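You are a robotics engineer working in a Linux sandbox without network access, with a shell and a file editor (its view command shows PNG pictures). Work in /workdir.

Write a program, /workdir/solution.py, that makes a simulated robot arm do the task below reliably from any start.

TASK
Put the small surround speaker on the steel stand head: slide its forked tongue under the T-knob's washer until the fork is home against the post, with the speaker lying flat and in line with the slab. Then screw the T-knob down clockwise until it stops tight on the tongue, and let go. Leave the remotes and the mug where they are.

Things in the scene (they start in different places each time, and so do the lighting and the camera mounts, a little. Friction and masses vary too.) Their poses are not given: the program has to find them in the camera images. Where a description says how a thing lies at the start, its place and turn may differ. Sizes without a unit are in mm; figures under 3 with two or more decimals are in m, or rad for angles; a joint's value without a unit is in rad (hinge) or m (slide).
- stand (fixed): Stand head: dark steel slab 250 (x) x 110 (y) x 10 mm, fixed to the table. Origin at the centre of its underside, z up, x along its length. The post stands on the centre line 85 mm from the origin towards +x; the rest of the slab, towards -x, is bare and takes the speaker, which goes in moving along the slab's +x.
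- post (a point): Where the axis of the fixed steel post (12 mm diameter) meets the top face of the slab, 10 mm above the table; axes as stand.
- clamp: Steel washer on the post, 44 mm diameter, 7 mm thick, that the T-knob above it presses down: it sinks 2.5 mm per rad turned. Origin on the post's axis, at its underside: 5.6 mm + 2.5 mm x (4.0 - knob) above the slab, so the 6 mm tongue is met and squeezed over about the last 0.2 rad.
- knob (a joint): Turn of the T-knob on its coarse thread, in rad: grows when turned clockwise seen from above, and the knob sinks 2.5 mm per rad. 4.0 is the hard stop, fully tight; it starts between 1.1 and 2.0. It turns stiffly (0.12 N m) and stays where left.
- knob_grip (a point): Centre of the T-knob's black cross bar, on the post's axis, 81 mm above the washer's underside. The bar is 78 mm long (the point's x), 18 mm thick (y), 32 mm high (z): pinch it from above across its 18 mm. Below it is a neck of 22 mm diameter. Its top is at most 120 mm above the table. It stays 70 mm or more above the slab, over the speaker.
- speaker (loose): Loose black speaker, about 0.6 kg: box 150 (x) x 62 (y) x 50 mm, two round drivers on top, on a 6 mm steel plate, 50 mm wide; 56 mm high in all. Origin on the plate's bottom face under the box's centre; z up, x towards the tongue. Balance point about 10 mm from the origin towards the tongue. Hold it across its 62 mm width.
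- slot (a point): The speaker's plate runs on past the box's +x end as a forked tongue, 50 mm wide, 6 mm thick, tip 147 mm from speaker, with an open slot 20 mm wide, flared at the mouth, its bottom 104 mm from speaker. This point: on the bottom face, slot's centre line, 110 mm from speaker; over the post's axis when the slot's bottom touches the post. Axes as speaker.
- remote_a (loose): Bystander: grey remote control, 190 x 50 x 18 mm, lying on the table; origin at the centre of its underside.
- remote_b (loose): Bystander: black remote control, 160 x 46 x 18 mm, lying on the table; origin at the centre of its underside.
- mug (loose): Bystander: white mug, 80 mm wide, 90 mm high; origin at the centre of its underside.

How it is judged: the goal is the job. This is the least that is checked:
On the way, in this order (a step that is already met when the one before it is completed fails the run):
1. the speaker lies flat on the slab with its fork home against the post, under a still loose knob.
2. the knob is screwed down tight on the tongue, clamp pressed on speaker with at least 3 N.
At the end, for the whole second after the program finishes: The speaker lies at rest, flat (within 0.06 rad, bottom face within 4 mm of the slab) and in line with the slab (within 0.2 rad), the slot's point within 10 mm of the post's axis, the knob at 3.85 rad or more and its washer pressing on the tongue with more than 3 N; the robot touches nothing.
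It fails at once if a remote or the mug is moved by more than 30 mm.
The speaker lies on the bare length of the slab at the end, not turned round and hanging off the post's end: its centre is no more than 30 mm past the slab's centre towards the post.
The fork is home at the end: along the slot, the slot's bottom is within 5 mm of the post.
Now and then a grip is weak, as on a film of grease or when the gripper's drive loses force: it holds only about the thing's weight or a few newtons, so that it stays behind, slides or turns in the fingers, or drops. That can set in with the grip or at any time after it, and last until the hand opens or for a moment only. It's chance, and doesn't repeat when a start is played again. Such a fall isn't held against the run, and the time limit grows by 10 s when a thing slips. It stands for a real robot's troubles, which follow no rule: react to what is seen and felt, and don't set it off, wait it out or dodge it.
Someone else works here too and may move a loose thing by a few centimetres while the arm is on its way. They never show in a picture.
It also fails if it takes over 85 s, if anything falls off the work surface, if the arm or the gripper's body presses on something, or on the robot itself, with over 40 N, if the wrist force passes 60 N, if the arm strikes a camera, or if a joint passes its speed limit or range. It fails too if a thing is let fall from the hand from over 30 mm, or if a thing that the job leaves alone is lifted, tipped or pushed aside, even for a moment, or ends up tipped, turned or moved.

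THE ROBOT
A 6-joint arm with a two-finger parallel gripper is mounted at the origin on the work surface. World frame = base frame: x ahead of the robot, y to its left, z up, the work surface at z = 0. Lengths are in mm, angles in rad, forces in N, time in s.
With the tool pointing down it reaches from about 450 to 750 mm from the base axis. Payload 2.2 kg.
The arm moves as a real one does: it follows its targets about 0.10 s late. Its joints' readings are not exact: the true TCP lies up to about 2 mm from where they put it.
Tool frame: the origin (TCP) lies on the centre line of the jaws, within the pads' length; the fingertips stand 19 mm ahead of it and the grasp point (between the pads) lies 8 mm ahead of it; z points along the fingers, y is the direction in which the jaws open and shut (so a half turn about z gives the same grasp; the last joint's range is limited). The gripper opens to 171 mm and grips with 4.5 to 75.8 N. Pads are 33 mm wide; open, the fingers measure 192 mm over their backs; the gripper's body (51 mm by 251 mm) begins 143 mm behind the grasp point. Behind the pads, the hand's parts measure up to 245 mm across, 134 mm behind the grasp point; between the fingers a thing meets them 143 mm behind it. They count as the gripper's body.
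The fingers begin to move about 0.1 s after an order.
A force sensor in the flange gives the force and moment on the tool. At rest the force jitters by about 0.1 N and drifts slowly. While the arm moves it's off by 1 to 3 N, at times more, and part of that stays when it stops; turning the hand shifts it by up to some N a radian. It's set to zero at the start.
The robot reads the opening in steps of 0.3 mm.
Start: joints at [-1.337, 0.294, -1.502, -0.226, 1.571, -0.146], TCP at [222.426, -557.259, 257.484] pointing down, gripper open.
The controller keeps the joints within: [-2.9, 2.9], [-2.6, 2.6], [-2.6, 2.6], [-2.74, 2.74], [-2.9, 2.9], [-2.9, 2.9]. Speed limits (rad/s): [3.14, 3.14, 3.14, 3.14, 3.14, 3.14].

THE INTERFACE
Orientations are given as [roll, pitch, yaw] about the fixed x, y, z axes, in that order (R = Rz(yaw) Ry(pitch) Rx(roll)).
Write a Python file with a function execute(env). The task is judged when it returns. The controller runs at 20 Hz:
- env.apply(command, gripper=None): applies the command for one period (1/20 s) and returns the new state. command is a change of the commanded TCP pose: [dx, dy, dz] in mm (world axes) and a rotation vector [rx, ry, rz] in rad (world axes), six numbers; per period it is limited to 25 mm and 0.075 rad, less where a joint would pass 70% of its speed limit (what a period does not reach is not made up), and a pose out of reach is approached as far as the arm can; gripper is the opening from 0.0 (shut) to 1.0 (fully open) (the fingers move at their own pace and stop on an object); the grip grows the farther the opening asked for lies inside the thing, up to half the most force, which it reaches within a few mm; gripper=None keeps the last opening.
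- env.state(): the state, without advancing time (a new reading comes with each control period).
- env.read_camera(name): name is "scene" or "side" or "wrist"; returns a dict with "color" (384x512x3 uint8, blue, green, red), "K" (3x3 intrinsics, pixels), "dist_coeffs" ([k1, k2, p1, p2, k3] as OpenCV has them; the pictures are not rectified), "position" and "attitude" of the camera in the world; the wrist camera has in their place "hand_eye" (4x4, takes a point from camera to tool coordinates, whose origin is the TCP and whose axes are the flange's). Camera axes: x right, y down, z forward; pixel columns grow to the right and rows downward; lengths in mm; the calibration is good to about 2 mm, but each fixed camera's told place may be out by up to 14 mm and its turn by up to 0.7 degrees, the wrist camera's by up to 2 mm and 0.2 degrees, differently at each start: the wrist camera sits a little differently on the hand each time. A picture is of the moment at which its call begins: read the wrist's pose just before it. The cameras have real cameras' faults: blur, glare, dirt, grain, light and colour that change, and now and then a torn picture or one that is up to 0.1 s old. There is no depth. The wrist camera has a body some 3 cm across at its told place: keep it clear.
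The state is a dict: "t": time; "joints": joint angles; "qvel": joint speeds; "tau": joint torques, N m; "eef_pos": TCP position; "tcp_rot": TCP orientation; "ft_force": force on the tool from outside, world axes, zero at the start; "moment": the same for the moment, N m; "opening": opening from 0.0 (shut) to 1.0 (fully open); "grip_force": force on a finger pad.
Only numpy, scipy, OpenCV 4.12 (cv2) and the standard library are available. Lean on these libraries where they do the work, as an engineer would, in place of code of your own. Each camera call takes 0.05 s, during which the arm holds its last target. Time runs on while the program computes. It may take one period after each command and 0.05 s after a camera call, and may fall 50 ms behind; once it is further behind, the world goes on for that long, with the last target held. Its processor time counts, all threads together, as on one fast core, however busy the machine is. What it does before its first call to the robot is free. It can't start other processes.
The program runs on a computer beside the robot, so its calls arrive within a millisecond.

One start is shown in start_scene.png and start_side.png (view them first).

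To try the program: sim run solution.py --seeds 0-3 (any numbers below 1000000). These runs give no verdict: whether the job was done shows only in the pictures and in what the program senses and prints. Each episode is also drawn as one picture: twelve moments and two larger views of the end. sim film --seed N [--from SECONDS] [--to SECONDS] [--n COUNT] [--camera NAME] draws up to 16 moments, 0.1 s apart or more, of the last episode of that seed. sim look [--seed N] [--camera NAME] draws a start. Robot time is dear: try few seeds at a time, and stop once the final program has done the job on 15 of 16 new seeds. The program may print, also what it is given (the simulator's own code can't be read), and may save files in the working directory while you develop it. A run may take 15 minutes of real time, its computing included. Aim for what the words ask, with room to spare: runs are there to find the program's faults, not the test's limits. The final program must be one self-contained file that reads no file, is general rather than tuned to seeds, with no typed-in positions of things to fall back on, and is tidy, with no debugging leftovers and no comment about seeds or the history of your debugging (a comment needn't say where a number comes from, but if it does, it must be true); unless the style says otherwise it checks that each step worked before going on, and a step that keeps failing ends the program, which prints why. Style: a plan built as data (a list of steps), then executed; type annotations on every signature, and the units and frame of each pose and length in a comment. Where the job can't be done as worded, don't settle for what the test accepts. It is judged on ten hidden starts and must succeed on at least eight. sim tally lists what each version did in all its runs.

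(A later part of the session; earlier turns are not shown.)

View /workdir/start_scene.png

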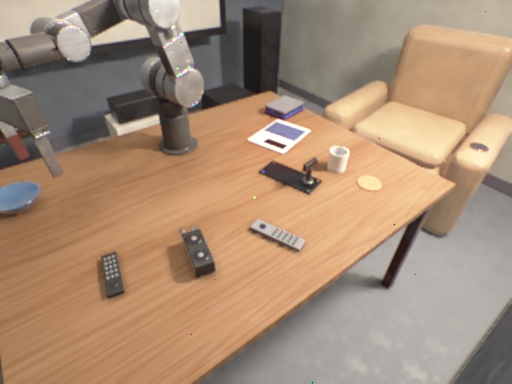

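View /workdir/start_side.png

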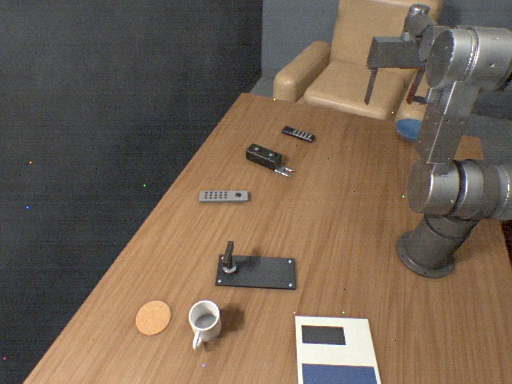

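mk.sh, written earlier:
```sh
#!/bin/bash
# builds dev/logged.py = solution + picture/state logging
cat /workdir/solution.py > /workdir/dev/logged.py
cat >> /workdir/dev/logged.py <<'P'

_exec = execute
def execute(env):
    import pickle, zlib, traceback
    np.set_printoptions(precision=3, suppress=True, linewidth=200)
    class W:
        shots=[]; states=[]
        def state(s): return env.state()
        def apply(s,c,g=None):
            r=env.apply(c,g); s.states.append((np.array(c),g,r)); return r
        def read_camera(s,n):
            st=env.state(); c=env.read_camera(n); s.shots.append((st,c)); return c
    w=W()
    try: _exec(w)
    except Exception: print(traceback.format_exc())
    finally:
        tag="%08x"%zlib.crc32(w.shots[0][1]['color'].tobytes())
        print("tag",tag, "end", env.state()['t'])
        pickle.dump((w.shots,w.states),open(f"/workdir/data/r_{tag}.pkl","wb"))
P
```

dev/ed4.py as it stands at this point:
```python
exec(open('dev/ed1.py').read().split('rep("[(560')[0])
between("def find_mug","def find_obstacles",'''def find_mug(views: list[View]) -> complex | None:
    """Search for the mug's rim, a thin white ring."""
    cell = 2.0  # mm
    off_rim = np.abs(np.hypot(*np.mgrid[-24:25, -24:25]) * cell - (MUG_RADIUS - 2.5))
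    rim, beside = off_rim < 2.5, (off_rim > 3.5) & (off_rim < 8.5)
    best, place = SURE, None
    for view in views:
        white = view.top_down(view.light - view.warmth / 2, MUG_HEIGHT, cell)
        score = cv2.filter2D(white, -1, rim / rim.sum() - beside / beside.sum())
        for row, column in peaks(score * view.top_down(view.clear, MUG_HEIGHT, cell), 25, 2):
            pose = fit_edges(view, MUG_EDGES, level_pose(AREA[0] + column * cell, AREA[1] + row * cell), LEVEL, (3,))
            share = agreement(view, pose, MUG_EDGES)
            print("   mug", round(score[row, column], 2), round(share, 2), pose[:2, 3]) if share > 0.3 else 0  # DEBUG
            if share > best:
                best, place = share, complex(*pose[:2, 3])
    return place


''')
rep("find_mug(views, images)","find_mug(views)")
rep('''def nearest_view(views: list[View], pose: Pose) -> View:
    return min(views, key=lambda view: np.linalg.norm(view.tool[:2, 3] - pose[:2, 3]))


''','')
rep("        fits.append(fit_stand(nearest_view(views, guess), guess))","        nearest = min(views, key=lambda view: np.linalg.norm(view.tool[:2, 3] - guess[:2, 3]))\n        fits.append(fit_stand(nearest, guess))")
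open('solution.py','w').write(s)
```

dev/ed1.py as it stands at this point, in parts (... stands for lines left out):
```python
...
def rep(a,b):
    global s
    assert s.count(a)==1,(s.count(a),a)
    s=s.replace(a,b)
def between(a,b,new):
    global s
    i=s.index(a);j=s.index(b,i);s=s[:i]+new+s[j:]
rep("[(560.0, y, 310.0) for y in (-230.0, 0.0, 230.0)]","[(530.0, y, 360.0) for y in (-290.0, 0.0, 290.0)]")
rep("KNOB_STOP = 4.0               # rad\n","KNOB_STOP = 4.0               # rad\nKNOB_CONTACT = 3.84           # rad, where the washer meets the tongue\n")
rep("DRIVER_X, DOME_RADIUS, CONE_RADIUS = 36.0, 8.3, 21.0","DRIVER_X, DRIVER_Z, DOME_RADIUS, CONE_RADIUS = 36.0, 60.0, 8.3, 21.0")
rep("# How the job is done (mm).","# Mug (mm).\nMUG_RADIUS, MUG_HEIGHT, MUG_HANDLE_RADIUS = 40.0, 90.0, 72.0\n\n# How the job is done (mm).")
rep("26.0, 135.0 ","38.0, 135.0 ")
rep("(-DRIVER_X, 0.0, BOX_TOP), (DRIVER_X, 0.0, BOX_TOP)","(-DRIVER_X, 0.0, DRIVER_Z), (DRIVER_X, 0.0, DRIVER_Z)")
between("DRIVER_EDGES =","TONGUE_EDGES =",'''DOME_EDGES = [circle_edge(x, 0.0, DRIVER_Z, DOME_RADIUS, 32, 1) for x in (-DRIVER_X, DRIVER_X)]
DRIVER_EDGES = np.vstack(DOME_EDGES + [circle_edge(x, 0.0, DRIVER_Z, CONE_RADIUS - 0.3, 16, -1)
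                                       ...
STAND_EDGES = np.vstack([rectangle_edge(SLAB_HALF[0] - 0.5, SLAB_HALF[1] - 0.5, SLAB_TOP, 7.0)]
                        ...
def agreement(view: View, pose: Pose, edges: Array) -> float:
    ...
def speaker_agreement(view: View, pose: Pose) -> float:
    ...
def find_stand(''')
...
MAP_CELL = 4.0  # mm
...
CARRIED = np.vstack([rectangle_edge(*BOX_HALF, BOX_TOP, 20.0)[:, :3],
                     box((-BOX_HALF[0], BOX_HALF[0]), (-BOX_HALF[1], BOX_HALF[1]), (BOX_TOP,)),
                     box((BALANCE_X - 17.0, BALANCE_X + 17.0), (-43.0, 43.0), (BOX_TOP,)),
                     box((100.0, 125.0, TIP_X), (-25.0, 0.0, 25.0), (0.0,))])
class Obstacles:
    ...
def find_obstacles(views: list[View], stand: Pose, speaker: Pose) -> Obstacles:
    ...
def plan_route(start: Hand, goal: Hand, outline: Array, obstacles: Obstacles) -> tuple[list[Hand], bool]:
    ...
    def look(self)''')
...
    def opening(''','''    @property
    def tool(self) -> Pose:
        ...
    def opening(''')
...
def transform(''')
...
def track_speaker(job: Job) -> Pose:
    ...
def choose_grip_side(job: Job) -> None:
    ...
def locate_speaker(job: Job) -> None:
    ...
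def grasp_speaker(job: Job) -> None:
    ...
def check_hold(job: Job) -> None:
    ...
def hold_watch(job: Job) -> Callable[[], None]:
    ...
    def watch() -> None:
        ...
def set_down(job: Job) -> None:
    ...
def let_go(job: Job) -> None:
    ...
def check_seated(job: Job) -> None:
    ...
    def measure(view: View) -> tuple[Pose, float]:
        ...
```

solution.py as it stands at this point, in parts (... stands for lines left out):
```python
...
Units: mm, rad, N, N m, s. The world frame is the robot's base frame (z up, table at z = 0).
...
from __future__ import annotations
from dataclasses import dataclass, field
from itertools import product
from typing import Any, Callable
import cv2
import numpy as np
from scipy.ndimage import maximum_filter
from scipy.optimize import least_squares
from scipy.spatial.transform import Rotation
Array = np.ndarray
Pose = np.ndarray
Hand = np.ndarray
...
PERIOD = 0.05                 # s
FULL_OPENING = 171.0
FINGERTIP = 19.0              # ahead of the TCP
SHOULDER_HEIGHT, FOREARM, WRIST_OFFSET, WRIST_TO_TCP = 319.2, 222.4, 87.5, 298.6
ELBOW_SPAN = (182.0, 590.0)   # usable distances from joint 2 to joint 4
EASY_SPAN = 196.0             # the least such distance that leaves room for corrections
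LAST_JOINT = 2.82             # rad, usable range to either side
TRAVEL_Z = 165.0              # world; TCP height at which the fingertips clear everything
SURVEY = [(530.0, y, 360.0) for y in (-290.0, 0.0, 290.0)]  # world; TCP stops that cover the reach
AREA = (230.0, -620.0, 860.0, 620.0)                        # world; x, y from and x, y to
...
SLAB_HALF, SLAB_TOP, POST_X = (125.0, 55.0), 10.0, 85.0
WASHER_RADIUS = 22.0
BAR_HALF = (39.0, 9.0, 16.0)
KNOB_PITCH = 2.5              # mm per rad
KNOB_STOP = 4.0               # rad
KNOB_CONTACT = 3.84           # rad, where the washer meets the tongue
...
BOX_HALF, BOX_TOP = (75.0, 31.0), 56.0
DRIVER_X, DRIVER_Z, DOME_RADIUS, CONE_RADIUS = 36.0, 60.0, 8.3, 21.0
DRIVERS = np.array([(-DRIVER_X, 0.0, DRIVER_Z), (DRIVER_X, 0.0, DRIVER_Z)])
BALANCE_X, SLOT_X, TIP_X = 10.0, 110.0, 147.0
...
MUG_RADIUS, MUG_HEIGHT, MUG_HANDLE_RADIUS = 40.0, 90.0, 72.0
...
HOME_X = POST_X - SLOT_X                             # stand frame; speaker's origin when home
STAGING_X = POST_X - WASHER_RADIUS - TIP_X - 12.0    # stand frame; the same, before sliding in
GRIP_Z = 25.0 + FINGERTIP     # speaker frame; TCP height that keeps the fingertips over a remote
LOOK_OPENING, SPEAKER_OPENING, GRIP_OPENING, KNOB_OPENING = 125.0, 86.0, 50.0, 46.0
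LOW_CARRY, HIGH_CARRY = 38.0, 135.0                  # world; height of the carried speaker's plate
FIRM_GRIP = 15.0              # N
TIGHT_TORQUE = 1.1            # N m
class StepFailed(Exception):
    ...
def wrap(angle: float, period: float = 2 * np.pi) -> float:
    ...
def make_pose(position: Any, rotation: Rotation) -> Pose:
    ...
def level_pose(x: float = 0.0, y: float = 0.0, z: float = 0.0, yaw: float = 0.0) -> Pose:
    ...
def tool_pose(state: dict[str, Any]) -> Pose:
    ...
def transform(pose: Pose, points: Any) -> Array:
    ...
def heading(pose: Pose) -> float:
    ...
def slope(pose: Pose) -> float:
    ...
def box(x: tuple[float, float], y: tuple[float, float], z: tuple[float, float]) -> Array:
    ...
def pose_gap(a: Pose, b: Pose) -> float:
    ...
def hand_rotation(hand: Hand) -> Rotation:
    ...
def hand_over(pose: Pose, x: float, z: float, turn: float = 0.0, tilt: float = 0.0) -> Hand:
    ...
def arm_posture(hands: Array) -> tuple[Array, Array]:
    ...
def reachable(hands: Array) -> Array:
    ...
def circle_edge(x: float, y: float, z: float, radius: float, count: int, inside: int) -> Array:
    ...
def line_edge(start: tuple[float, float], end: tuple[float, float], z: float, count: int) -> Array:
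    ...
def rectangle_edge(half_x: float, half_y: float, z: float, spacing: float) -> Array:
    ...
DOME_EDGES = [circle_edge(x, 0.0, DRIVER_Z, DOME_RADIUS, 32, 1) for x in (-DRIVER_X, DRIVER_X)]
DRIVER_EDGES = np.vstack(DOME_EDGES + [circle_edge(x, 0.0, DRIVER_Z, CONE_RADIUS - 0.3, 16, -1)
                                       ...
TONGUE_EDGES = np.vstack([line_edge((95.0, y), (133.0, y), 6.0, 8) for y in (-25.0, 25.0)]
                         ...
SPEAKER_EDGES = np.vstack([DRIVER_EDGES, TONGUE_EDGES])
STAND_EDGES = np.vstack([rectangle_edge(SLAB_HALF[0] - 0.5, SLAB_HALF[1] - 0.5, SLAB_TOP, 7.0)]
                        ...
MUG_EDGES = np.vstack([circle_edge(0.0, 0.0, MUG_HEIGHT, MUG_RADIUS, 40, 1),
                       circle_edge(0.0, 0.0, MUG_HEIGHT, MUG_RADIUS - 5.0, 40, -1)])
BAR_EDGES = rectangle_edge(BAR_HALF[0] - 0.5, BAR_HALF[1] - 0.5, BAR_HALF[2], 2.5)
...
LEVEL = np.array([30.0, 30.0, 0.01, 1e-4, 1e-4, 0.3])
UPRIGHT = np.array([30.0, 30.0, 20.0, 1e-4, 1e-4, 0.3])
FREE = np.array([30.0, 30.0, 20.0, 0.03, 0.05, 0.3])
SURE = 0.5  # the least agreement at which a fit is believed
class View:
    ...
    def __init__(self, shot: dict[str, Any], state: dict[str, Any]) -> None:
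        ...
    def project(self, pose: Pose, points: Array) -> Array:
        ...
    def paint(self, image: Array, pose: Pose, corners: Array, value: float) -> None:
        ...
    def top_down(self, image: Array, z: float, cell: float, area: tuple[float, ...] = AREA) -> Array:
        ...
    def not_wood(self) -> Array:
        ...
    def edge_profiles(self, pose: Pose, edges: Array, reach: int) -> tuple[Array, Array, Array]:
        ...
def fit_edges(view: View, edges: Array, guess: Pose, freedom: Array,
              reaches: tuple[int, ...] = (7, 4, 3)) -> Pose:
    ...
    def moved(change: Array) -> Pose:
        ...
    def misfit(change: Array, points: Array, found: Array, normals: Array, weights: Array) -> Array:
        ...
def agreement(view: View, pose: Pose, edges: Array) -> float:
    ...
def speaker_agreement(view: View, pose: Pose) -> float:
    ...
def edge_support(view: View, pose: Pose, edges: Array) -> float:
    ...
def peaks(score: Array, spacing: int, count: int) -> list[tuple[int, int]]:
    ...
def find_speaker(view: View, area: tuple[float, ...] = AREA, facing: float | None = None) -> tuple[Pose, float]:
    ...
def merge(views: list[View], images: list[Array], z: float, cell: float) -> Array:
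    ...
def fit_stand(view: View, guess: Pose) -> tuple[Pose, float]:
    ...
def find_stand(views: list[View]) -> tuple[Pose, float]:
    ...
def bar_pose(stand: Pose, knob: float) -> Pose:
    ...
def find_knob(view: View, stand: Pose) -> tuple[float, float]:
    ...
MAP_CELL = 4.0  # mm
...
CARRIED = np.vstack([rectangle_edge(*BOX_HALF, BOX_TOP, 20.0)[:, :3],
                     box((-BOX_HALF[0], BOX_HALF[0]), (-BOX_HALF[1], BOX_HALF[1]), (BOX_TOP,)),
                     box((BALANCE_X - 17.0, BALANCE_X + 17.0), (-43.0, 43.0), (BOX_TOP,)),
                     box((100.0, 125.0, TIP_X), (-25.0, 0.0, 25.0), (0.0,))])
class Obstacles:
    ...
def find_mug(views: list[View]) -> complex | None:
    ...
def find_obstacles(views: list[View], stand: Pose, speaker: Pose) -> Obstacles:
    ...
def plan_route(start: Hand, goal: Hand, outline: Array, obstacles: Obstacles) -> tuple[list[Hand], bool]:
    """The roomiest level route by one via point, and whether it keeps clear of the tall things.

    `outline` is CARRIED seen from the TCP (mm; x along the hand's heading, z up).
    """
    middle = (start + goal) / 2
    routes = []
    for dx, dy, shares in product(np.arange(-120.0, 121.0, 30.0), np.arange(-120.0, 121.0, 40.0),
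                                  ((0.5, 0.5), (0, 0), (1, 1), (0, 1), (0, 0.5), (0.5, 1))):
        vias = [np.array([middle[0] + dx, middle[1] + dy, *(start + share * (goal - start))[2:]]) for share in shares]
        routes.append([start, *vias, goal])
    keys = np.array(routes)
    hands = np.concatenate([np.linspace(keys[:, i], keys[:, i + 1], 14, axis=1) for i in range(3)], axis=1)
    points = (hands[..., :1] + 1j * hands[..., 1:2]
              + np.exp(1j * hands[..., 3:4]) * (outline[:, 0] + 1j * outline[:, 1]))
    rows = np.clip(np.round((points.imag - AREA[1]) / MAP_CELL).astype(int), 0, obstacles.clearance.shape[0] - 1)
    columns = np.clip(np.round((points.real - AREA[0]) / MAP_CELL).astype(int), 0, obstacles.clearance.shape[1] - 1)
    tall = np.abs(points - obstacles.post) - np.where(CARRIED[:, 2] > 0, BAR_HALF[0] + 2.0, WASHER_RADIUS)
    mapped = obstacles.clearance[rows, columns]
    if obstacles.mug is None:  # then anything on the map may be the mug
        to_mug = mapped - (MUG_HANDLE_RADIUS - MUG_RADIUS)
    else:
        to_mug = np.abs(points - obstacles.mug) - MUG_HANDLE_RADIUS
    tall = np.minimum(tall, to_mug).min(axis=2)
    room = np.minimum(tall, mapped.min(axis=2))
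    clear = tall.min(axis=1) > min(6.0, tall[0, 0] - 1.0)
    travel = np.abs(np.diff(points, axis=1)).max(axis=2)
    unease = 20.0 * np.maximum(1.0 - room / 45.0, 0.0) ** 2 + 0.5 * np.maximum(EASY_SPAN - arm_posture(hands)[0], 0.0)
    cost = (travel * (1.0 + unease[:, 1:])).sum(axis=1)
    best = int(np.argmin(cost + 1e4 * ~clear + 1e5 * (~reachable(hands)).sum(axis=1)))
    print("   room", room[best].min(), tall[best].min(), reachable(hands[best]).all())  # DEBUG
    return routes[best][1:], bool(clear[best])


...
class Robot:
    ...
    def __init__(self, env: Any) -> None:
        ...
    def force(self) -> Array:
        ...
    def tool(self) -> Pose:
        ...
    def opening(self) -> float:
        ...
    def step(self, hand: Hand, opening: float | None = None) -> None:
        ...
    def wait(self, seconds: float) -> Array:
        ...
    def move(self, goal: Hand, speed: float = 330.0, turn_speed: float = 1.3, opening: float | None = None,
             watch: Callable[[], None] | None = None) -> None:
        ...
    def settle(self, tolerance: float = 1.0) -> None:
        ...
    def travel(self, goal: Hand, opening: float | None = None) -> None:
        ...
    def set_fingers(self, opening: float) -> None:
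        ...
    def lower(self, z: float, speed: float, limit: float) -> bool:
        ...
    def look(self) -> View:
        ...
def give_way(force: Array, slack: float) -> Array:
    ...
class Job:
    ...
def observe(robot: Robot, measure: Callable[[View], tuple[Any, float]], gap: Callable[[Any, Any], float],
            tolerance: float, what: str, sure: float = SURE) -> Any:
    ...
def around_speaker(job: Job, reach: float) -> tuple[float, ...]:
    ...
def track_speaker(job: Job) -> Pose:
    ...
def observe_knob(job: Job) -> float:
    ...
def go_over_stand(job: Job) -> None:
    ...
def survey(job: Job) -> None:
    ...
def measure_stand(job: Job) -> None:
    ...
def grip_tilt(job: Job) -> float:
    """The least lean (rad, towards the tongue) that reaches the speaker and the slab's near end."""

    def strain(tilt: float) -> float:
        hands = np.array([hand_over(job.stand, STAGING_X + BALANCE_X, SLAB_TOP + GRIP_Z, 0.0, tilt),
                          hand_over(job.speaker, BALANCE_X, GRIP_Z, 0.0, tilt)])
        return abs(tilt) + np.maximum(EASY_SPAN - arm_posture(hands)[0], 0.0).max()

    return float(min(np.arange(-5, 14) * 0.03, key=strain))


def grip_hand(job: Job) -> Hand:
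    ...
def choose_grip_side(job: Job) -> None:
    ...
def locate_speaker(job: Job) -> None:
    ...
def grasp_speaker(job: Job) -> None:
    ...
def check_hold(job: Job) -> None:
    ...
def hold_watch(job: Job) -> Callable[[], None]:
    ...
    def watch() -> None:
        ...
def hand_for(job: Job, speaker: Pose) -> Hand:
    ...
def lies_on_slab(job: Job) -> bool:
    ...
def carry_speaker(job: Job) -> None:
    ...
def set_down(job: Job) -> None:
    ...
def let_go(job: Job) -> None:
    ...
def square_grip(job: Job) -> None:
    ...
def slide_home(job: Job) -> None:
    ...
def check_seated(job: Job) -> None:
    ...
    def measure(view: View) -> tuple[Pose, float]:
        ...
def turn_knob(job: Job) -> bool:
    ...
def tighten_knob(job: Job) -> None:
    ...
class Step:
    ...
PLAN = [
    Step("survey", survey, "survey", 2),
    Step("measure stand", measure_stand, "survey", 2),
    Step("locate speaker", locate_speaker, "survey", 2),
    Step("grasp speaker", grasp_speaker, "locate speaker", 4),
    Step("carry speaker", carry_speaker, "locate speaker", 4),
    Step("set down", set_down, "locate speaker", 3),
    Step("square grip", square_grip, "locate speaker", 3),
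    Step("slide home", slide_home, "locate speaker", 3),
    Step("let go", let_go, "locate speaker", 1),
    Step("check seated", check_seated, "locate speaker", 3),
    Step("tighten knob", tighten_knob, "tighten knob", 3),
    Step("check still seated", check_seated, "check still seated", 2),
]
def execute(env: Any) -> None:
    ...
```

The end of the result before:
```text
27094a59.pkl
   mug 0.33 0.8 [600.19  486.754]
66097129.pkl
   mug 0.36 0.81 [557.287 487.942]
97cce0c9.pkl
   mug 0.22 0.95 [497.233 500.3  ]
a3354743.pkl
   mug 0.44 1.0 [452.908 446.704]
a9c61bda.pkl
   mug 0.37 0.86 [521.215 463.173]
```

```bash
cd /workdir; cat > dev/mc.py <<'E'
import sys; sys.path.insert(0,'/workdir')
import solution as S,types,time
from solution import *
S.print=lambda *a:None
rng=np.random.default_rng(0);bad=0;n=0;t0=time.time()
for i in range(300):
    sg=rng.choice([-1,1]);st=level_pose(rng.uniform(410,600),sg*rng.uniform(50,330),0,rng.uniform(-.32,.32))
    sp=level_pose(rng.uniform(440,660),-sg*rng.uniform(50,330),0,rng.uniform(-np.pi,np.pi))
    mug=complex(rng.uniform(440,610),rng.uniform(430,500));P=transform(sp,CARRIED);pc=P[:,0]+1j*P[:,1]
    L=transform(np.linalg.inv(st),P)
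    if np.abs(pc-mug).min()<65 or np.maximum(abs(L[:,0])-125,abs(L[:,1])-55).min()<25: continue
    n+=1;job=Job(types.SimpleNamespace(),st,sp);choose_grip_side(job);h=grip_hand(job);job.robot.target=h
    job.held=np.linalg.inv(make_pose(h[:3],hand_rotation(h)))@sp
    goal=hand_for(job,st@level_pose(STAGING_X,0,15))
    if job.backwards:
        l=arm_posture(goal)[1];goal[3]+=l-np.clip(l,.05-LAST_JOINT,LAST_JOINT-.05)
    start=h+(0,0,38,0,0);out=transform(level_pose(yaw=-start[3])@level_pose(*-start[:3])@sp,CARRIED)
    r,clear=plan_route(start,np.r_[goal[:2],start[2],goal[3:]],out,Obstacles(np.full((310,157),99.),complex(*transform(st,(85,0,0))[:2]),mug))
    k=[start,*r,goal];H=np.vstack([np.linspace(a,b,30) for a,b in zip(k,k[1:])])
    look=hand_over(sp,-10,180,np.pi*job.backwards);over=hand_over(st,-15,165)
    T=np.vstack([np.linspace(over,look,30),np.linspace(look,np.r_[h[:2],180,h[3:]],10)])
    sT,qT=arm_posture(T)
    if not(clear and reachable(H).all() and reachable(h)) or sT.min()<175 or abs(qT).max()>2.88:
        bad+=1;s,q=arm_posture(H);print(clear,job.backwards,np.round([*st[:2,3],heading(st)],2),np.round(h,2),round(s.min()),round(abs(q).max(),2),round(sT.min()),round(abs(qT).max(),2))
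print(bad,n,(time.time()-t0)/n)
E
python3 dev/mc.py; dev/mk.sh
sed 's/r=env.apply(c,g);/st=env.state(); s.n=getattr(s,"n",0)+(st["grip_force"]>20 or getattr(s,"n",0)>0); g=(0.45 if s.n==55 else 0.29 if s.n==59 else g); r=env.apply(c,g);/' dev/logged.py > dev/drop.py
```

```text
False False [ 4.6126e+02  6.1470e+01 -3.1000e-01] [ 6.2676e+02 -2.9936e+02  4.4000e+01  6.7000e-01  1.2000e-01] 200 1.19 264 1.27
False False [ 4.3004e+02 -2.2615e+02  2.7000e-01] [546.88 317.28  44.    -0.     0.  ] 196 1.1 267 0.96
False False [ 5.9643e+02  3.1802e+02 -2.2000e-01] [ 649.59 -290.2    44.      2.03    0.  ] 260 2.57 416 2.58
False False [ 5.2443e+02  3.1948e+02 -2.7000e-01] [ 545.58 -267.32   44.     -2.03    0.  ] 211 1.43 340 1.46
False False [ 4.3420e+02  2.5331e+02 -1.4000e-01] [ 4.9113e+02 -2.8769e+02  4.4000e+01  4.0000e-01  0.0000e+00] 197 1.09 259 1.12
False False [ 4.4841e+02  3.1261e+02 -2.6000e-01] [ 431.09 -139.84   44.     -3.2     0.  ] 195 2.69 264 2.71
False False [ 4.5396e+02  2.3221e+02 -1.5000e-01] [ 634.33 -116.92   44.      1.09    0.  ] 186 1.41 304 1.44
False False [ 4.5228e+02  2.6181e+02 -2.5000e-01] [ 5.0395e+02 -2.7881e+02  4.4000e+01 -3.1000e-01  0.0000e+00] 202 0.71 274 0.62
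False False [ 4.2704e+02 -3.0551e+02  1.8000e-01] [491.56 138.44  44.     0.6    0.  ] 199 1.22 269 0.99
False False [ 4.1537e+02  1.4515e+02 -3.2000e-01] [ 5.3782e+02 -2.2576e+02  4.4000e+01 -2.5600e+00  1.8000e-01] 195 1.92 244 2.04
False False [ 4.2164e+02  2.1851e+02 -2.3000e-01] [ 4.5960e+02 -2.8857e+02  4.4000e+01 -6.5000e-01  6.0000e-02] 198 0.64 243 0.54
False False [ 4.1187e+02  2.6947e+02 -7.0000e-02] [ 470.31 -210.41   44.     -0.82    0.  ] 198 0.98 248 0.49
False False [ 4.3005e+02 -2.1582e+02  1.7000e-01] [5.6049e+02 2.4804e+02 4.4000e+01 1.3100e+00 6.0000e-02] 197 1.19 274 1.07
False False [ 4.7223e+02  2.1344e+02 -2.5000e-01] [ 6.6892e+02 -2.3554e+02  4.4000e+01 -2.4000e-01  0.0000e+00] 195 0.6 312 0.52
False False [ 4.4757e+02 -2.1762e+02  2.5000e-01] [557.4  190.86  44.     1.54   0.  ] 204 2.09 289 1.39
False False [ 4.7109e+02 -3.1656e+02  3.1000e-01] [578.81 296.37  44.    -0.9    0.  ] 197 1.24 313 1.27
False False [ 4.5736e+02  1.4134e+02 -2.8000e-01] [ 6.0974e+02 -1.1915e+02  4.4000e+01  1.1400e+00  6.0000e-02] 195 1.44 276 1.5
False False [ 4.1744e+02 -2.8344e+02 -4.0000e-02] [ 5.7028e+02  1.2229e+02  4.4000e+01 -4.2000e-01  0.0000e+00] 190 0.86 286 0.75
False False [ 4.5447e+02  2.0029e+02 -2.4000e-01] [ 6.0738e+02 -2.4168e+02  4.4000e+01 -3.3000e-01  0.0000e+00] 192 0.58 291 0.49
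False False [ 4.5164e+02  2.5288e+02 -2.0000e-01] [ 479.94 -218.71   44.      1.01    0.  ] 195 1.6 268 1.64
False False [ 4.1996e+02  2.8526e+02 -2.4000e-01] [ 467.57 -243.67   44.     -1.79    0.  ] 194 1.85 257 1.18
False False [ 4.8271e+02 -2.1138e+02  2.8000e-01] [ 4.5954e+02  3.2053e+02  4.4000e+01 -2.8000e-01  0.0000e+00] 198 1.0 272 0.88
False False [ 4.3488e+02  1.7137e+02 -2.8000e-01] [ 6.4547e+02 -8.5960e+01  4.4000e+01  2.3800e+00  9.0000e-02] 195 2.62 267 2.66
23 288 0.03651045925087399
```

```bash
cd /workdir; cat > dev/ed6.py <<'E'
exec(open('dev/ed1.py').read().split('rep("[(560')[0])
between("    middle = (start + goal) / 2","    keys = np.array",'''    offsets = list(product(np.arange(-120.0, 121.0, 30.0), np.arange(-120.0, 121.0, 40.0)))
    places = np.vstack([(start[:2] + goal[:2]) / 2 + offsets, goal[:2] + 0.5 * np.array(offsets)])
    turned = ((0.5, 0.5), (0, 0), (1, 1), (0, 1), (0, 0.5), (0.5, 1))  # share of the turn on reaching and leaving it
    routes = [[start, *(np.r_[place, (start + share * (goal - start))[2:]] for share in shares), goal]
              for place, shares in product(places, turned)]
''')
rep("STAGING_X + BALANCE_X, SLAB_TOP + GRIP_Z, 0.0, tilt)","STAGING_X - 10.0, SLAB_TOP + GRIP_Z, 0.0, tilt)")
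rep("reaches the speaker and the slab's near end","reaches the speaker and the way onto the slab")
open('solution.py','w').write(s)
E
python3 dev/ed6.py; python3 dev/mc.py
```

```text
False False [ 5.9643e+02  3.1802e+02 -2.2000e-01] [ 649.59 -290.2    44.      2.03    0.  ] 306 2.57 416 2.58
False False [ 5.2443e+02  3.1948e+02 -2.7000e-01] [ 545.58 -267.32   44.     -2.03    0.  ] 238 1.43 340 1.46
False False [ 4.3420e+02  2.5331e+02 -1.4000e-01] [ 4.9113e+02 -2.8769e+02  4.4000e+01  4.0000e-01  0.0000e+00] 197 1.09 259 1.12
False False [ 4.3488e+02  1.7137e+02 -2.8000e-01] [ 6.4547e+02 -8.5960e+01  4.4000e+01  2.3800e+00  1.5000e-01] 206 2.61 267 2.66
4 288 0.0740407332777977
```

```bash
cd /workdir; sed -i 's/min(6.0, tall\[0, 0\] - 1.0)/min(6.0, tall[0, 0] - 1.0, tall[0, -1] - 1.0)/' solution.py; python3 dev/mc.py;  dev/mk.sh
sed 's/r=env.apply(c,g);/st=env.state(); s.n=getattr(s,"n",0)+(st["grip_force"]>20 or getattr(s,"n",0)>0); g=(0.45 if s.n==55 else 0.29 if s.n==59 else g); r=env.apply(c,g);/' dev/logged.py > dev/drop.py
sim run dev/drop.py --seeds 14 > dev/log.txt; sim run dev/logged.py --seeds 11,18,21,23 >> dev/log.txt; grep -v -E "^ +(turn|slide|hold|obs speaker|obs stand|room) |^ +[0-9.]+ [a-z ]+$" dev/log.txt
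```

```text
False False [ 4.3420e+02  2.5331e+02 -1.4000e-01] [ 4.9113e+02 -2.8769e+02  4.4000e+01  4.0000e-01  0.0000e+00] 197 1.09 259 1.12
False False [ 4.3488e+02  1.7137e+02 -2.8000e-01] [ 6.4547e+02 -8.5960e+01  4.4000e+01  2.3800e+00  1.5000e-01] 206 2.61 267 2.66
2 288 0.07308021601703432
seed 14: ran (69.94 s, 0.74 s of it while the program computed)
  peaks (forces smoothed over 0.04 s; joint_speed as a share of its limit): {'wrist_N': 23.2, 'joint_speed': 0.44}
  printed:
       survey 0.8333333333333334 [443.44  178.199  -0.   ] 0.2131779399459271 1.0 [ 529.583 -290.199    0.031] 0.17458551791873364
       mug 0.33 0.8 [600.19  486.754]
       grip 61.65357017850892 37.89467632770538 [ 0.828 -0.763 -0.657]
       route [[539.64, -289.06, 82.28, 0.17, 0.15], [329.29, 138.86, 82.28, 0.21, 0.15], [329.29, 138.86, 82.28, 0.21, 0.15], [359.29, 158.86, 82.28, 0.21, 0.15]] True
    18.4 s, carry speaker: the grip on the speaker gave way
       grip 61.65357017850892 37.89746046066284 [ 0.475 -0.09   0.178]
       route [[391.17, 32.17, 81.91, 0.17, 0.15], [329.5, 139.0, 81.91, 0.21, 0.15], [329.5, 139.0, 81.91, 0.21, 0.15], [359.5, 159.0, 81.91, 0.21, 0.15]] True
    25.9 s, carry speaker: the speaker slipped in the fingers
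       grip 61.65357017850892 37.89300262928009 [ 0.579 -0.576  0.607]
       route [[389.28, 41.22, 81.53, 0.17, 0.15], [329.76, 138.79, 81.53, 0.21, 0.15], [329.76, 138.79, 81.53, 0.21, 0.15], [359.76, 158.79, 81.53, 0.21, 0.15]] True
       down [ 1.157  0.066 -1.591] [360.099 158.939  54.35 ] [359.756 158.793  54.61    0.212   0.15 ]
       seated -0.20549327310448007 0.09627721911911005 -0.027811380863159485 0.0013578713706761058
       obs knob 0.76 1.612
       obs knob 0.74 1.622
       obs knob 0.61 3.868
       obs knob 0.51 3.838
    55.5 s, tighten knob: the knob stands at only 3.84 rad
       obs knob 0.58 3.86
       obs knob 0.81 3.83
       obs knob 0.64 3.868
       obs knob 0.65 3.866
       seated -0.22793583864221034 0.1908178686498522 0.0739684285229778 0.0021233014450357116
    Done: the speaker is seated and the knob is tight at 3.87 rad.
    tag 27094a59 end 68.5667
seed 14 drawn, picture: /workdir/pics/film_14_14.png
1 run
seed 11: ran (41.78 s, 0.43 s of it while the program computed)
  peaks (forces smoothed over 0.04 s; joint_speed as a share of its limit): {'wrist_N': 21.8, 'joint_speed': 0.42}
  printed:
       survey 0.9512195121951219 [ 489.198 -210.189   -0.   ] -0.2889067250127221 1.0 [481.075 252.206  -0.875] -0.37206344580058803
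       mug 0.42 0.85 [558.185 472.503]
       grip 61.65357017850892 37.89356231689453 [1.108 0.452 1.739]
       route [[491.4, 249.9, 81.9, -0.37, 0.0], [391.53, -164.05, 81.9, -0.29, 0.0], [391.53, -164.05, 81.9, -0.29, 0.0], [406.53, -184.05, 81.9, -0.29, 0.0]] True
       down [2.12  0.404 0.098] [ 407.06  -185.016   53.865] [ 406.526 -184.055   53.687   -0.291    0.   ]
       seated -0.08435009771899615 -0.8059630235373814 -0.9005665763335156 0.0016718811260248716
       obs knob 0.92 1.659
       obs knob 0.92 1.66
       obs knob 0.92 3.863
       obs knob 0.9 3.863
       seated -0.1429485544295943 -0.7857205179369281 -0.9280115387657233 0.0020397735028517086
    Done: the speaker is seated and the knob is tight at 3.86 rad.
    tag f4dd4924 end 40.4333
seed 18: ran (41.4 s, 0.45 s of it while the program computed)
  peaks (forces smoothed over 0.04 s; joint_speed as a share of its limit): {'wrist_N': 17.21, 'joint_speed': 0.46}; upsets: ['speaker was moved 35 mm at 8.9 s']
  printed:
       survey 0.8048780487804879 [576.274 190.218   0.   ] -0.25250369906928205 1.0 [ 492.249 -196.519   -0.681] 0.7533815827414814
       mug 0.36 0.9 [546.297 508.706]
       grip 61.65357017850892 37.89767324924469 [ 2.344 -4.794  0.552]
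       route [[530.51, -175.2, 81.82, 0.75, 0.0], [391.8, 138.78, 81.82, -0.25, 0.0], [391.8, 138.78, 81.82, -0.25, 0.0], [493.1, 212.76, 81.82, -0.25, 0.0]] True
       down [ 0.6   -2.508 -0.264] [494.4   213.176  55.79 ] [493.097 212.761  55.064  -0.255   0.   ]
       seated -0.5267299215382479 0.26248625161873573 0.8829652909589303 -0.0020210481378649565
       obs knob 0.58 1.211
       obs knob 0.58 1.211
       obs knob 0.76 3.868
       obs knob 0.77 3.865
       seated -0.6098691126530156 0.4252813470016418 0.8056319820215272 -0.0007231404765283277
    Done: the speaker is seated and the knob is tight at 3.87 rad.
    tag 2dedd92d end 40.05
seed 21: ran (41.38 s, 0.47 s of it while the program computed)
  peaks (forces smoothed over 0.04 s; joint_speed as a share of its limit): {'wrist_N': 18.91, 'joint_speed': 0.4}
  printed:
       survey 0.9329268292682927 [ 565.173 -130.599   -0.   ] -0.2481304324798298 1.0 [512.698 353.123   0.513] -0.10039790591396579
       mug 0.41 0.93 [571.174 482.004]
       grip 61.65357017850892 37.90043592453003 [-1.608 -0.041  1.164]
       route [[521.96, 352.66, 81.91, -0.1, 0.0], [451.7, -88.57, 81.91, -0.25, 0.0], [451.7, -88.57, 81.91, -0.25, 0.0], [481.7, -108.57, 81.91, -0.25, 0.0]] True
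       down [-0.435  0.53   0.62 ] [ 482.592 -109.415   55.093] [ 481.699 -108.571   54.71    -0.248    0.   ]
       seated -0.23946862696325866 -0.44944092306889116 0.46447499357609523 0.0019163824846442463
       obs knob 0.89 1.706
       obs knob 0.89 1.706
       obs knob 0.76 3.867
       obs knob 0.76 3.866
       seated -0.49223730467367943 -0.5523512370419063 -0.07413635235334404 0.0019227397547860036
    Done: the speaker is seated and the knob is tight at 3.87 rad.
    tag 481efa34 end 40.0083
seed 23: ran (50.71 s, 0.41 s of it while the program computed)
  peaks (forces smoothed over 0.04 s; joint_speed as a share of its limit): {'wrist_N': 18.78, 'joint_speed': 0.42}; upsets: ['speaker was moved 27 mm at 7.1 s']
  printed:
       survey 0.926829268292683 [449.623 -81.766  -0.   ] -0.23649316170216228 1.0 [471.23  167.958   2.583] -0.3955359194922119
       mug 0.3 0.66 [568.89  505.093]
       grip 61.65357017850892 37.884278297424316 [-2.93   4.424 -0.338]
       route [[502.48, 180.94, 82.33, -0.4, 0.21], [337.79, -21.68, 82.33, -0.24, 0.21], [337.79, -21.68, 82.33, -0.24, 0.21], [367.79, -61.68, 82.33, -0.24, 0.21]] True
       down [-4.88   4.75   6.194] [369.656 -62.84   57.617] [367.788 -61.68   56.687  -0.237   0.21 ]
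       seated -0.01297385369565518 -0.45410514764139376 1.8961979746249078 -0.00037329722498352034
       obs knob 0.9 1.525
       obs knob 0.9 1.524
       obs knob 0.62 3.832
       obs knob 0.53 3.834
    36.5 s, tighten knob: the knob stands at only 3.83 rad
       obs knob 0.86 3.868
       obs knob 0.86 3.868
       obs knob 0.62 3.871
       obs knob 0.64 3.868
       seated 0.029681654612474517 -0.38610114755180197 1.8093480658997372 -7.289848560355976e-05
    Done: the speaker is seated and the knob is tight at 3.87 rad.
    tag d39a1409 end 49.35
seed 11 drawn, picture: /workdir/pics/film_18_11.png
seed 18 drawn, picture: /workdir/pics/film_18_18.png
seed 21 drawn, picture: /workdir/pics/film_18_21.png
seed 23 drawn, picture: /workdir/pics/film_18_23.png
4 run
```

```bash
cd /workdir; grep -E "^seed| hold" dev/log.txt | awk '/seed/{print} /hold/{printf "%s:%s/%s ", $2,$3,$4}' | head -3; cat > dev/k2.py <<'E'
import sys; sys.path.insert(0,'/workdir')
import pickle,glob,solution as S
from solution import *
S.print=lambda *a:None
ims=[]
for f in sorted(glob.glob('data/r_*')):
    shots,_=pickle.load(open(f,'rb'));V=[View(c,s) for s,c in shots[:4]]
    st=fit_stand(V[3],find_stand(V[:3])[0])[0];post=transform(st,(85,0,0));out=[]
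    for s,c in shots[3:]:
        p=s['eef_pos'];near=np.hypot(*(p-post)[:2])<8;over=np.hypot(*(p-transform(st,(-15,0,0)))[:2])<6 and p[2]>150
        if near or over:
            v=View(c,s);k,q=find_knob(v,st);out.append(f"{'N' if near else 'o'}{k:.3f}/{q:.2f}")
            if 3.7<k<3.845 and len(ims)<4:
                im=cv2.undistort(c['color'],c['K'],c['dist_coeffs']);u=v.project(bar_pose(st,k),np.zeros(3)).astype(int)
                ims.append(cv2.convertScaleAbs(cv2.resize(im[u[1]-80:u[1]+80,u[0]-60:u[0]+60],None,fx=3,fy=3,interpolation=cv2.INTER_CUBIC),alpha=1.7))
    print(f[7:15],' '.join(out))
if ims: cv2.imwrite('dev/t.png',np.hstack(ims))
E
python3 dev/k2.py
```

View /workdir/dev/t.png

```text
seed 14: ran (69.94 s, 0.74 s of it while the program computed)
15.68:1.0/0.15 15.93:1.0/0.1 16.13:1.0/0.25 16.58:1.0/0.19 17.08:1.0/0.18 17.58:1.0/0.23 18.08:1.0/0.29 25.4:1.0/0.24 25.65:1.0/0.21 25.85:0.75/5.27 25.9:1.0/6.32 35.47:0.97/0.11 35.72:1.0/0.25 35.97:1.0/0.25 36.47:1.0/0.32 36.97:1.0/0.11 37.47:1.0/0.65 37.87:1.0/0.31 38.87:1.0/0.27 seed 14 drawn, picture: /workdir/pics/film_14_14.png
seed 11: ran (41.78 s, 0.43 s of it while the program computed)
27094a59 o1.656/0.65 o1.639/0.67 o1.617/0.76 o1.620/0.71 o1.612/0.78 o1.620/0.74 N3.865/0.61 N3.840/0.54 o3.863/0.58 o3.828/0.81 N3.867/0.65 N3.865/0.65 o3.853/0.57 o3.833/0.79
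2dedd92d o1.210/0.50 o1.210/0.46 o1.210/0.58 o1.212/0.57 o1.211/0.58 o1.211/0.60 N3.868/0.77 N3.866/0.77 o3.863/0.71 o3.863/0.67
481efa34 o1.706/0.89 o1.705/0.86 o1.705/0.92 o1.705/0.92 o1.708/0.89 o1.705/0.89 N3.867/0.76 N3.866/0.76 o3.864/0.67 o3.868/0.68
66097129 o1.826/0.38 o1.876/0.61 o1.826/0.42 o1.882/0.57 o1.870/0.60 o1.860/0.57 o1.819/0.54 o1.872/0.74 o1.866/0.71 o1.878/0.69 o3.856/0.62 o3.852/0.61 o3.853/0.64 o3.858/0.58
97cce0c9 o1.950/0.86 o1.949/0.83 o1.950/0.86 o1.950/0.88 o1.948/0.71 o1.948/0.75 o1.948/0.78 o1.950/0.71 o3.869/0.72 o3.869/0.74 o3.867/0.75 o3.869/0.74 o3.866/0.74 o3.866/0.75 o3.866/0.74 o3.866/0.74 o3.866/0.74 o3.865/0.74 o3.865/0.74 o3.865/0.74 o3.867/0.75 o3.866/0.76
a3354743 o1.111/0.74 o1.112/0.76 o1.113/0.76 o1.114/0.74 o1.113/0.78 o1.113/0.76 N3.872/0.64 N3.872/0.65 o3.860/0.79 o3.861/0.78
a9c61bda o1.505/0.94 o1.504/0.92 o1.503/0.93 o1.503/0.92 o1.506/0.86 o1.506/0.83 o1.508/0.96 o1.508/0.96 o3.858/0.71 o3.860/0.75 o3.858/0.72 o3.858/0.72
d39a1409 o1.533/0.89 o1.529/0.90 o1.529/0.89 o1.529/0.89 o1.526/0.90 o1.527/0.90 N3.835/0.56 N3.831/0.58 o3.868/0.86 o3.868/0.86 N3.870/0.64 N3.891/0.71 o3.867/0.83 o3.867/0.85
f4dd4924 o1.658/0.90 o1.657/0.90 o1.658/0.89 o1.658/0.89 o1.658/0.92 o1.659/0.92 N3.862/0.90 N3.862/0.90 o3.859/0.76 o3.860/0.78
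```

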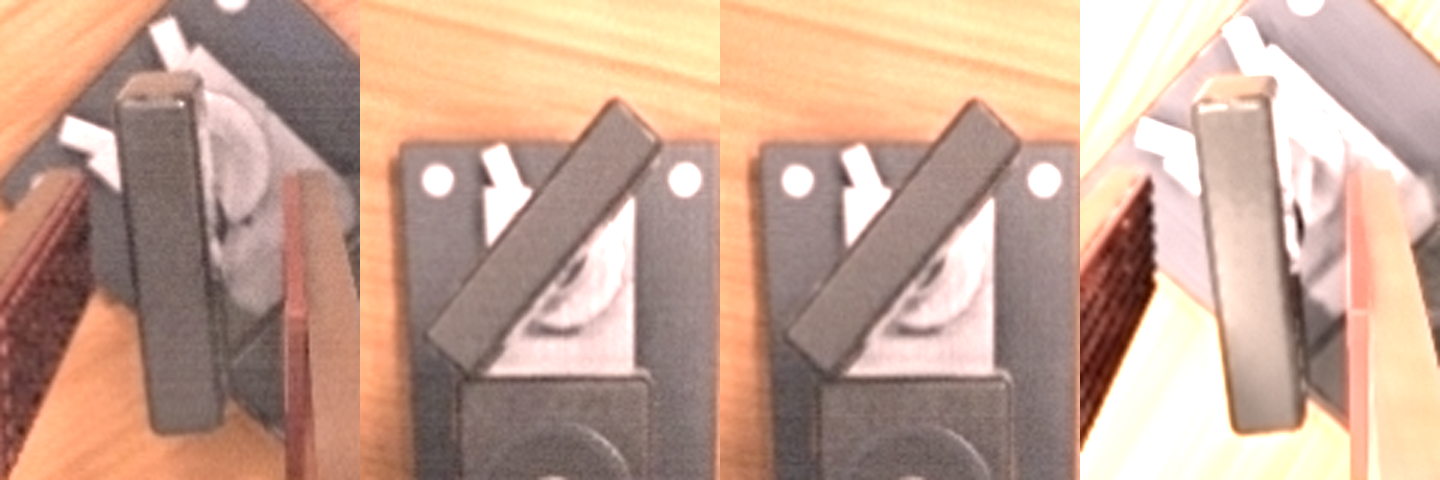

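```bash
cd /workdir; python3 - <<'E'
import sys; sys.path.insert(0,'/workdir')
import pickle
from solution import *
np.set_printoptions(precision=3,suppress=True,linewidth=200)
shots,states=pickle.load(open(f'data/r_27094a59.pkl','rb'));held=None;ims=[]
for s,c in shots:
    if 24.8<s['t']<26:
        v=View(c,s)
        if held is None: held=np.linalg.inv(v.tool)@find_speaker(v)[0]
        p=fit_edges(v,SPEAKER_EDGES,v.tool@held,FREE,(8,6,3));d=np.linalg.inv(v.tool@held)@p
        print(round(s['t'],2),d[:3,3],Rotation.from_matrix(d[:3,:3]).as_rotvec(),v.project(p,DRIVERS).ravel());ims.append(c['color'])
for c,g,s in states:
    if 25.2<s['t']<26.4: print('   ',round(s['t'],2),s['ft_force'],s['moment'],round(s['grip_force'],1),round(s['opening']*171,1),s['eef_pos'])
cv2.imwrite('dev/t.png',np.hstack(ims[-3:]))
E
sim tally
```

View /workdir/dev/t.png

```text
24.83 [-0.08   0.112 -0.127] [ 0.001  0.    -0.   ] [223.834 304.318 219.747 207.207]
24.88 [-0.08   0.067  0.105] [ 0.002  0.001 -0.   ] [223.879 304.511 219.796 207.243]
25.35 [-0.073 -0.436  0.057] [-0.007  0.001 -0.002] [223.76  304.453 219.881 207.197]
25.6 [ 0.194 -0.16   0.165] [-0.002 -0.002 -0.002] [223.792 304.376 219.899 207.298]
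25.8 [ 1.716  0.184 -0.262] [ 0.01   0.022 -0.005] [223.958 301.226 220.69  201.903]
25.85 [ 1.66  -0.221 -4.292] [-0.002  0.002 -0.003] [224.256 298.124 220.609 201.608]
    25.25 [ 0.708  0.949 -8.521] [ 0.181 -0.464 -0.021] 37.9 61.7 [387.274  32.652  46.551]
    25.3 [-0.676  0.368 -9.084] [ 0.097 -0.297 -0.027] 37.9 61.7 [385.859  32.728  49.774]
    25.35 [ 0.267  0.026 -8.611] [ 0.144 -0.477 -0.011] 37.9 61.7 [386.3    32.74   55.012]
    25.45 [ 1.431 -0.459 -4.493] [ 0.053 -0.576  0.006] 37.9 61.7 [389.729  32.473  66.835]
    25.5 [ 2.746  0.253 -6.488] [ 0.139 -0.951 -0.008] 37.9 61.7 [390.417  32.381  70.027]
    25.55 [-0.406 -0.737 -7.969] [-0.039 -0.327  0.004] 37.9 61.7 [388.444  32.408  72.407]
    25.6 [-0.953  1.28  -7.868] [ 0.297 -0.256 -0.049] 37.9 61.7 [387.575  32.983  75.457]
    25.7 [ 1.245  0.601 -4.995] [ 0.126 -0.629 -0.01 ] 37.9 61.7 [390.61   32.461  81.343]
    25.75 [ 0.747 -0.754 -4.096] [-0.073 -0.469  0.02 ] 37.9 61.7 [391.068  32.42   81.968]
    25.8 [ 1.467 -1.146 -6.839] [-0.09  -0.687  0.027] 37.9 61.7 [389.829  33.576  81.395]
    25.95 [-0.197  1.947 -7.145] [ 0.415 -0.289 -0.064] 37.9 61.7 [384.362  41.953  80.433]
    26.0 [ 0.668 -0.09  -6.499] [ 0.041 -0.498 -0.005] 37.9 61.7 [384.844  41.336  80.912]
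    26.05 [ 1.493 -0.196 -5.67 ] [ 0.07  -0.63  -0.004] 37.9 61.7 [385.262  41.234  81.199]
    26.1 [ 0.376  0.187 -6.693] [ 0.19  -0.433 -0.024] 37.9 61.7 [384.729  41.419  80.817]
    26.15 [ 0.213 -0.049 -6.897] [ 0.091 -0.399 -0.017] 37.9 61.7 [384.625  41.305  80.752]
    26.2 [ 1.332  0.354 -5.882] [ 0.125 -0.547 -0.015] 37.9 61.7 [385.116  41.333  81.103]
    26.25 [ 1.07   0.285 -6.107] [ 0.131 -0.514 -0.018] 37.9 61.7 [385.23   41.298  81.16 ]
    26.3 [ 0.819  0.208 -6.662] [ 0.102 -0.455 -0.021] 37.9 61.7 [385.113  41.238  81.074]
    26.35 [ 1.063  0.521 -6.435] [ 0.137 -0.477 -0.015] 37.9 61.7 [385.247  41.216  81.17 ]
version 1, dev/probe0.py: 1 runs, on seeds 0; peak wrist force 0 N, highest fall 0 mm, largest shift of a thing to be left alone 0 mm
version 2, dev/probe1.py: 2 runs, on seeds 16-17; peak wrist force 4 N, highest fall 0 mm, largest shift of a thing to be left alone 0 mm
version 3, dev/logged.py: 1 runs, on seeds 0; peak wrist force 44 N, highest fall 0 mm, largest shift of a thing to be left alone 0 mm
version 4, dev/logged.py: 3 runs, on seeds 16-17,20; peak wrist force 31 N, highest fall 0 mm, largest shift of a thing to be left alone 0 mm
version 5, dev/exp.py: 1 runs, on seeds 16; peak wrist force 30 N, highest fall 0 mm, largest shift of a thing to be left alone 0 mm
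version 6, dev/exp.py: 1 runs, on seeds 17; peak wrist force 28 N, highest fall 0 mm, largest shift of a thing to be left alone 0 mm
version 7, dev/back.py: 1 runs, on seeds 17; peak wrist force 24 N, highest fall 0 mm, largest shift of a thing to be left alone 0 mm
version 8, dev/drop.py: 1 runs, on seeds 14; peak wrist force 10 N, highest fall 26 mm, largest shift of a thing to be left alone 0 mm
version 9, dev/back.py: 1 runs, on seeds 17; peak wrist force 20 N, highest fall 0 mm, largest shift of a thing to be left alone 0 mm
version 10, dev/drop.py: 1 runs, on seeds 14; peak wrist force 8 N, highest fall 102 mm, largest shift of a thing to be left alone 0 mm
version 11, dev/drop.py: 1 runs, on seeds 14; peak wrist force 23 N, highest fall 25 mm, largest shift of a thing to be left alone 0 mm
version 12, dev/logged.py: 4 runs, on seeds 11,18,21,23; peak wrist force 22 N, highest fall 0 mm, largest shift of a thing to be left alone 0 mm
The program as it stands hasn't run.
```

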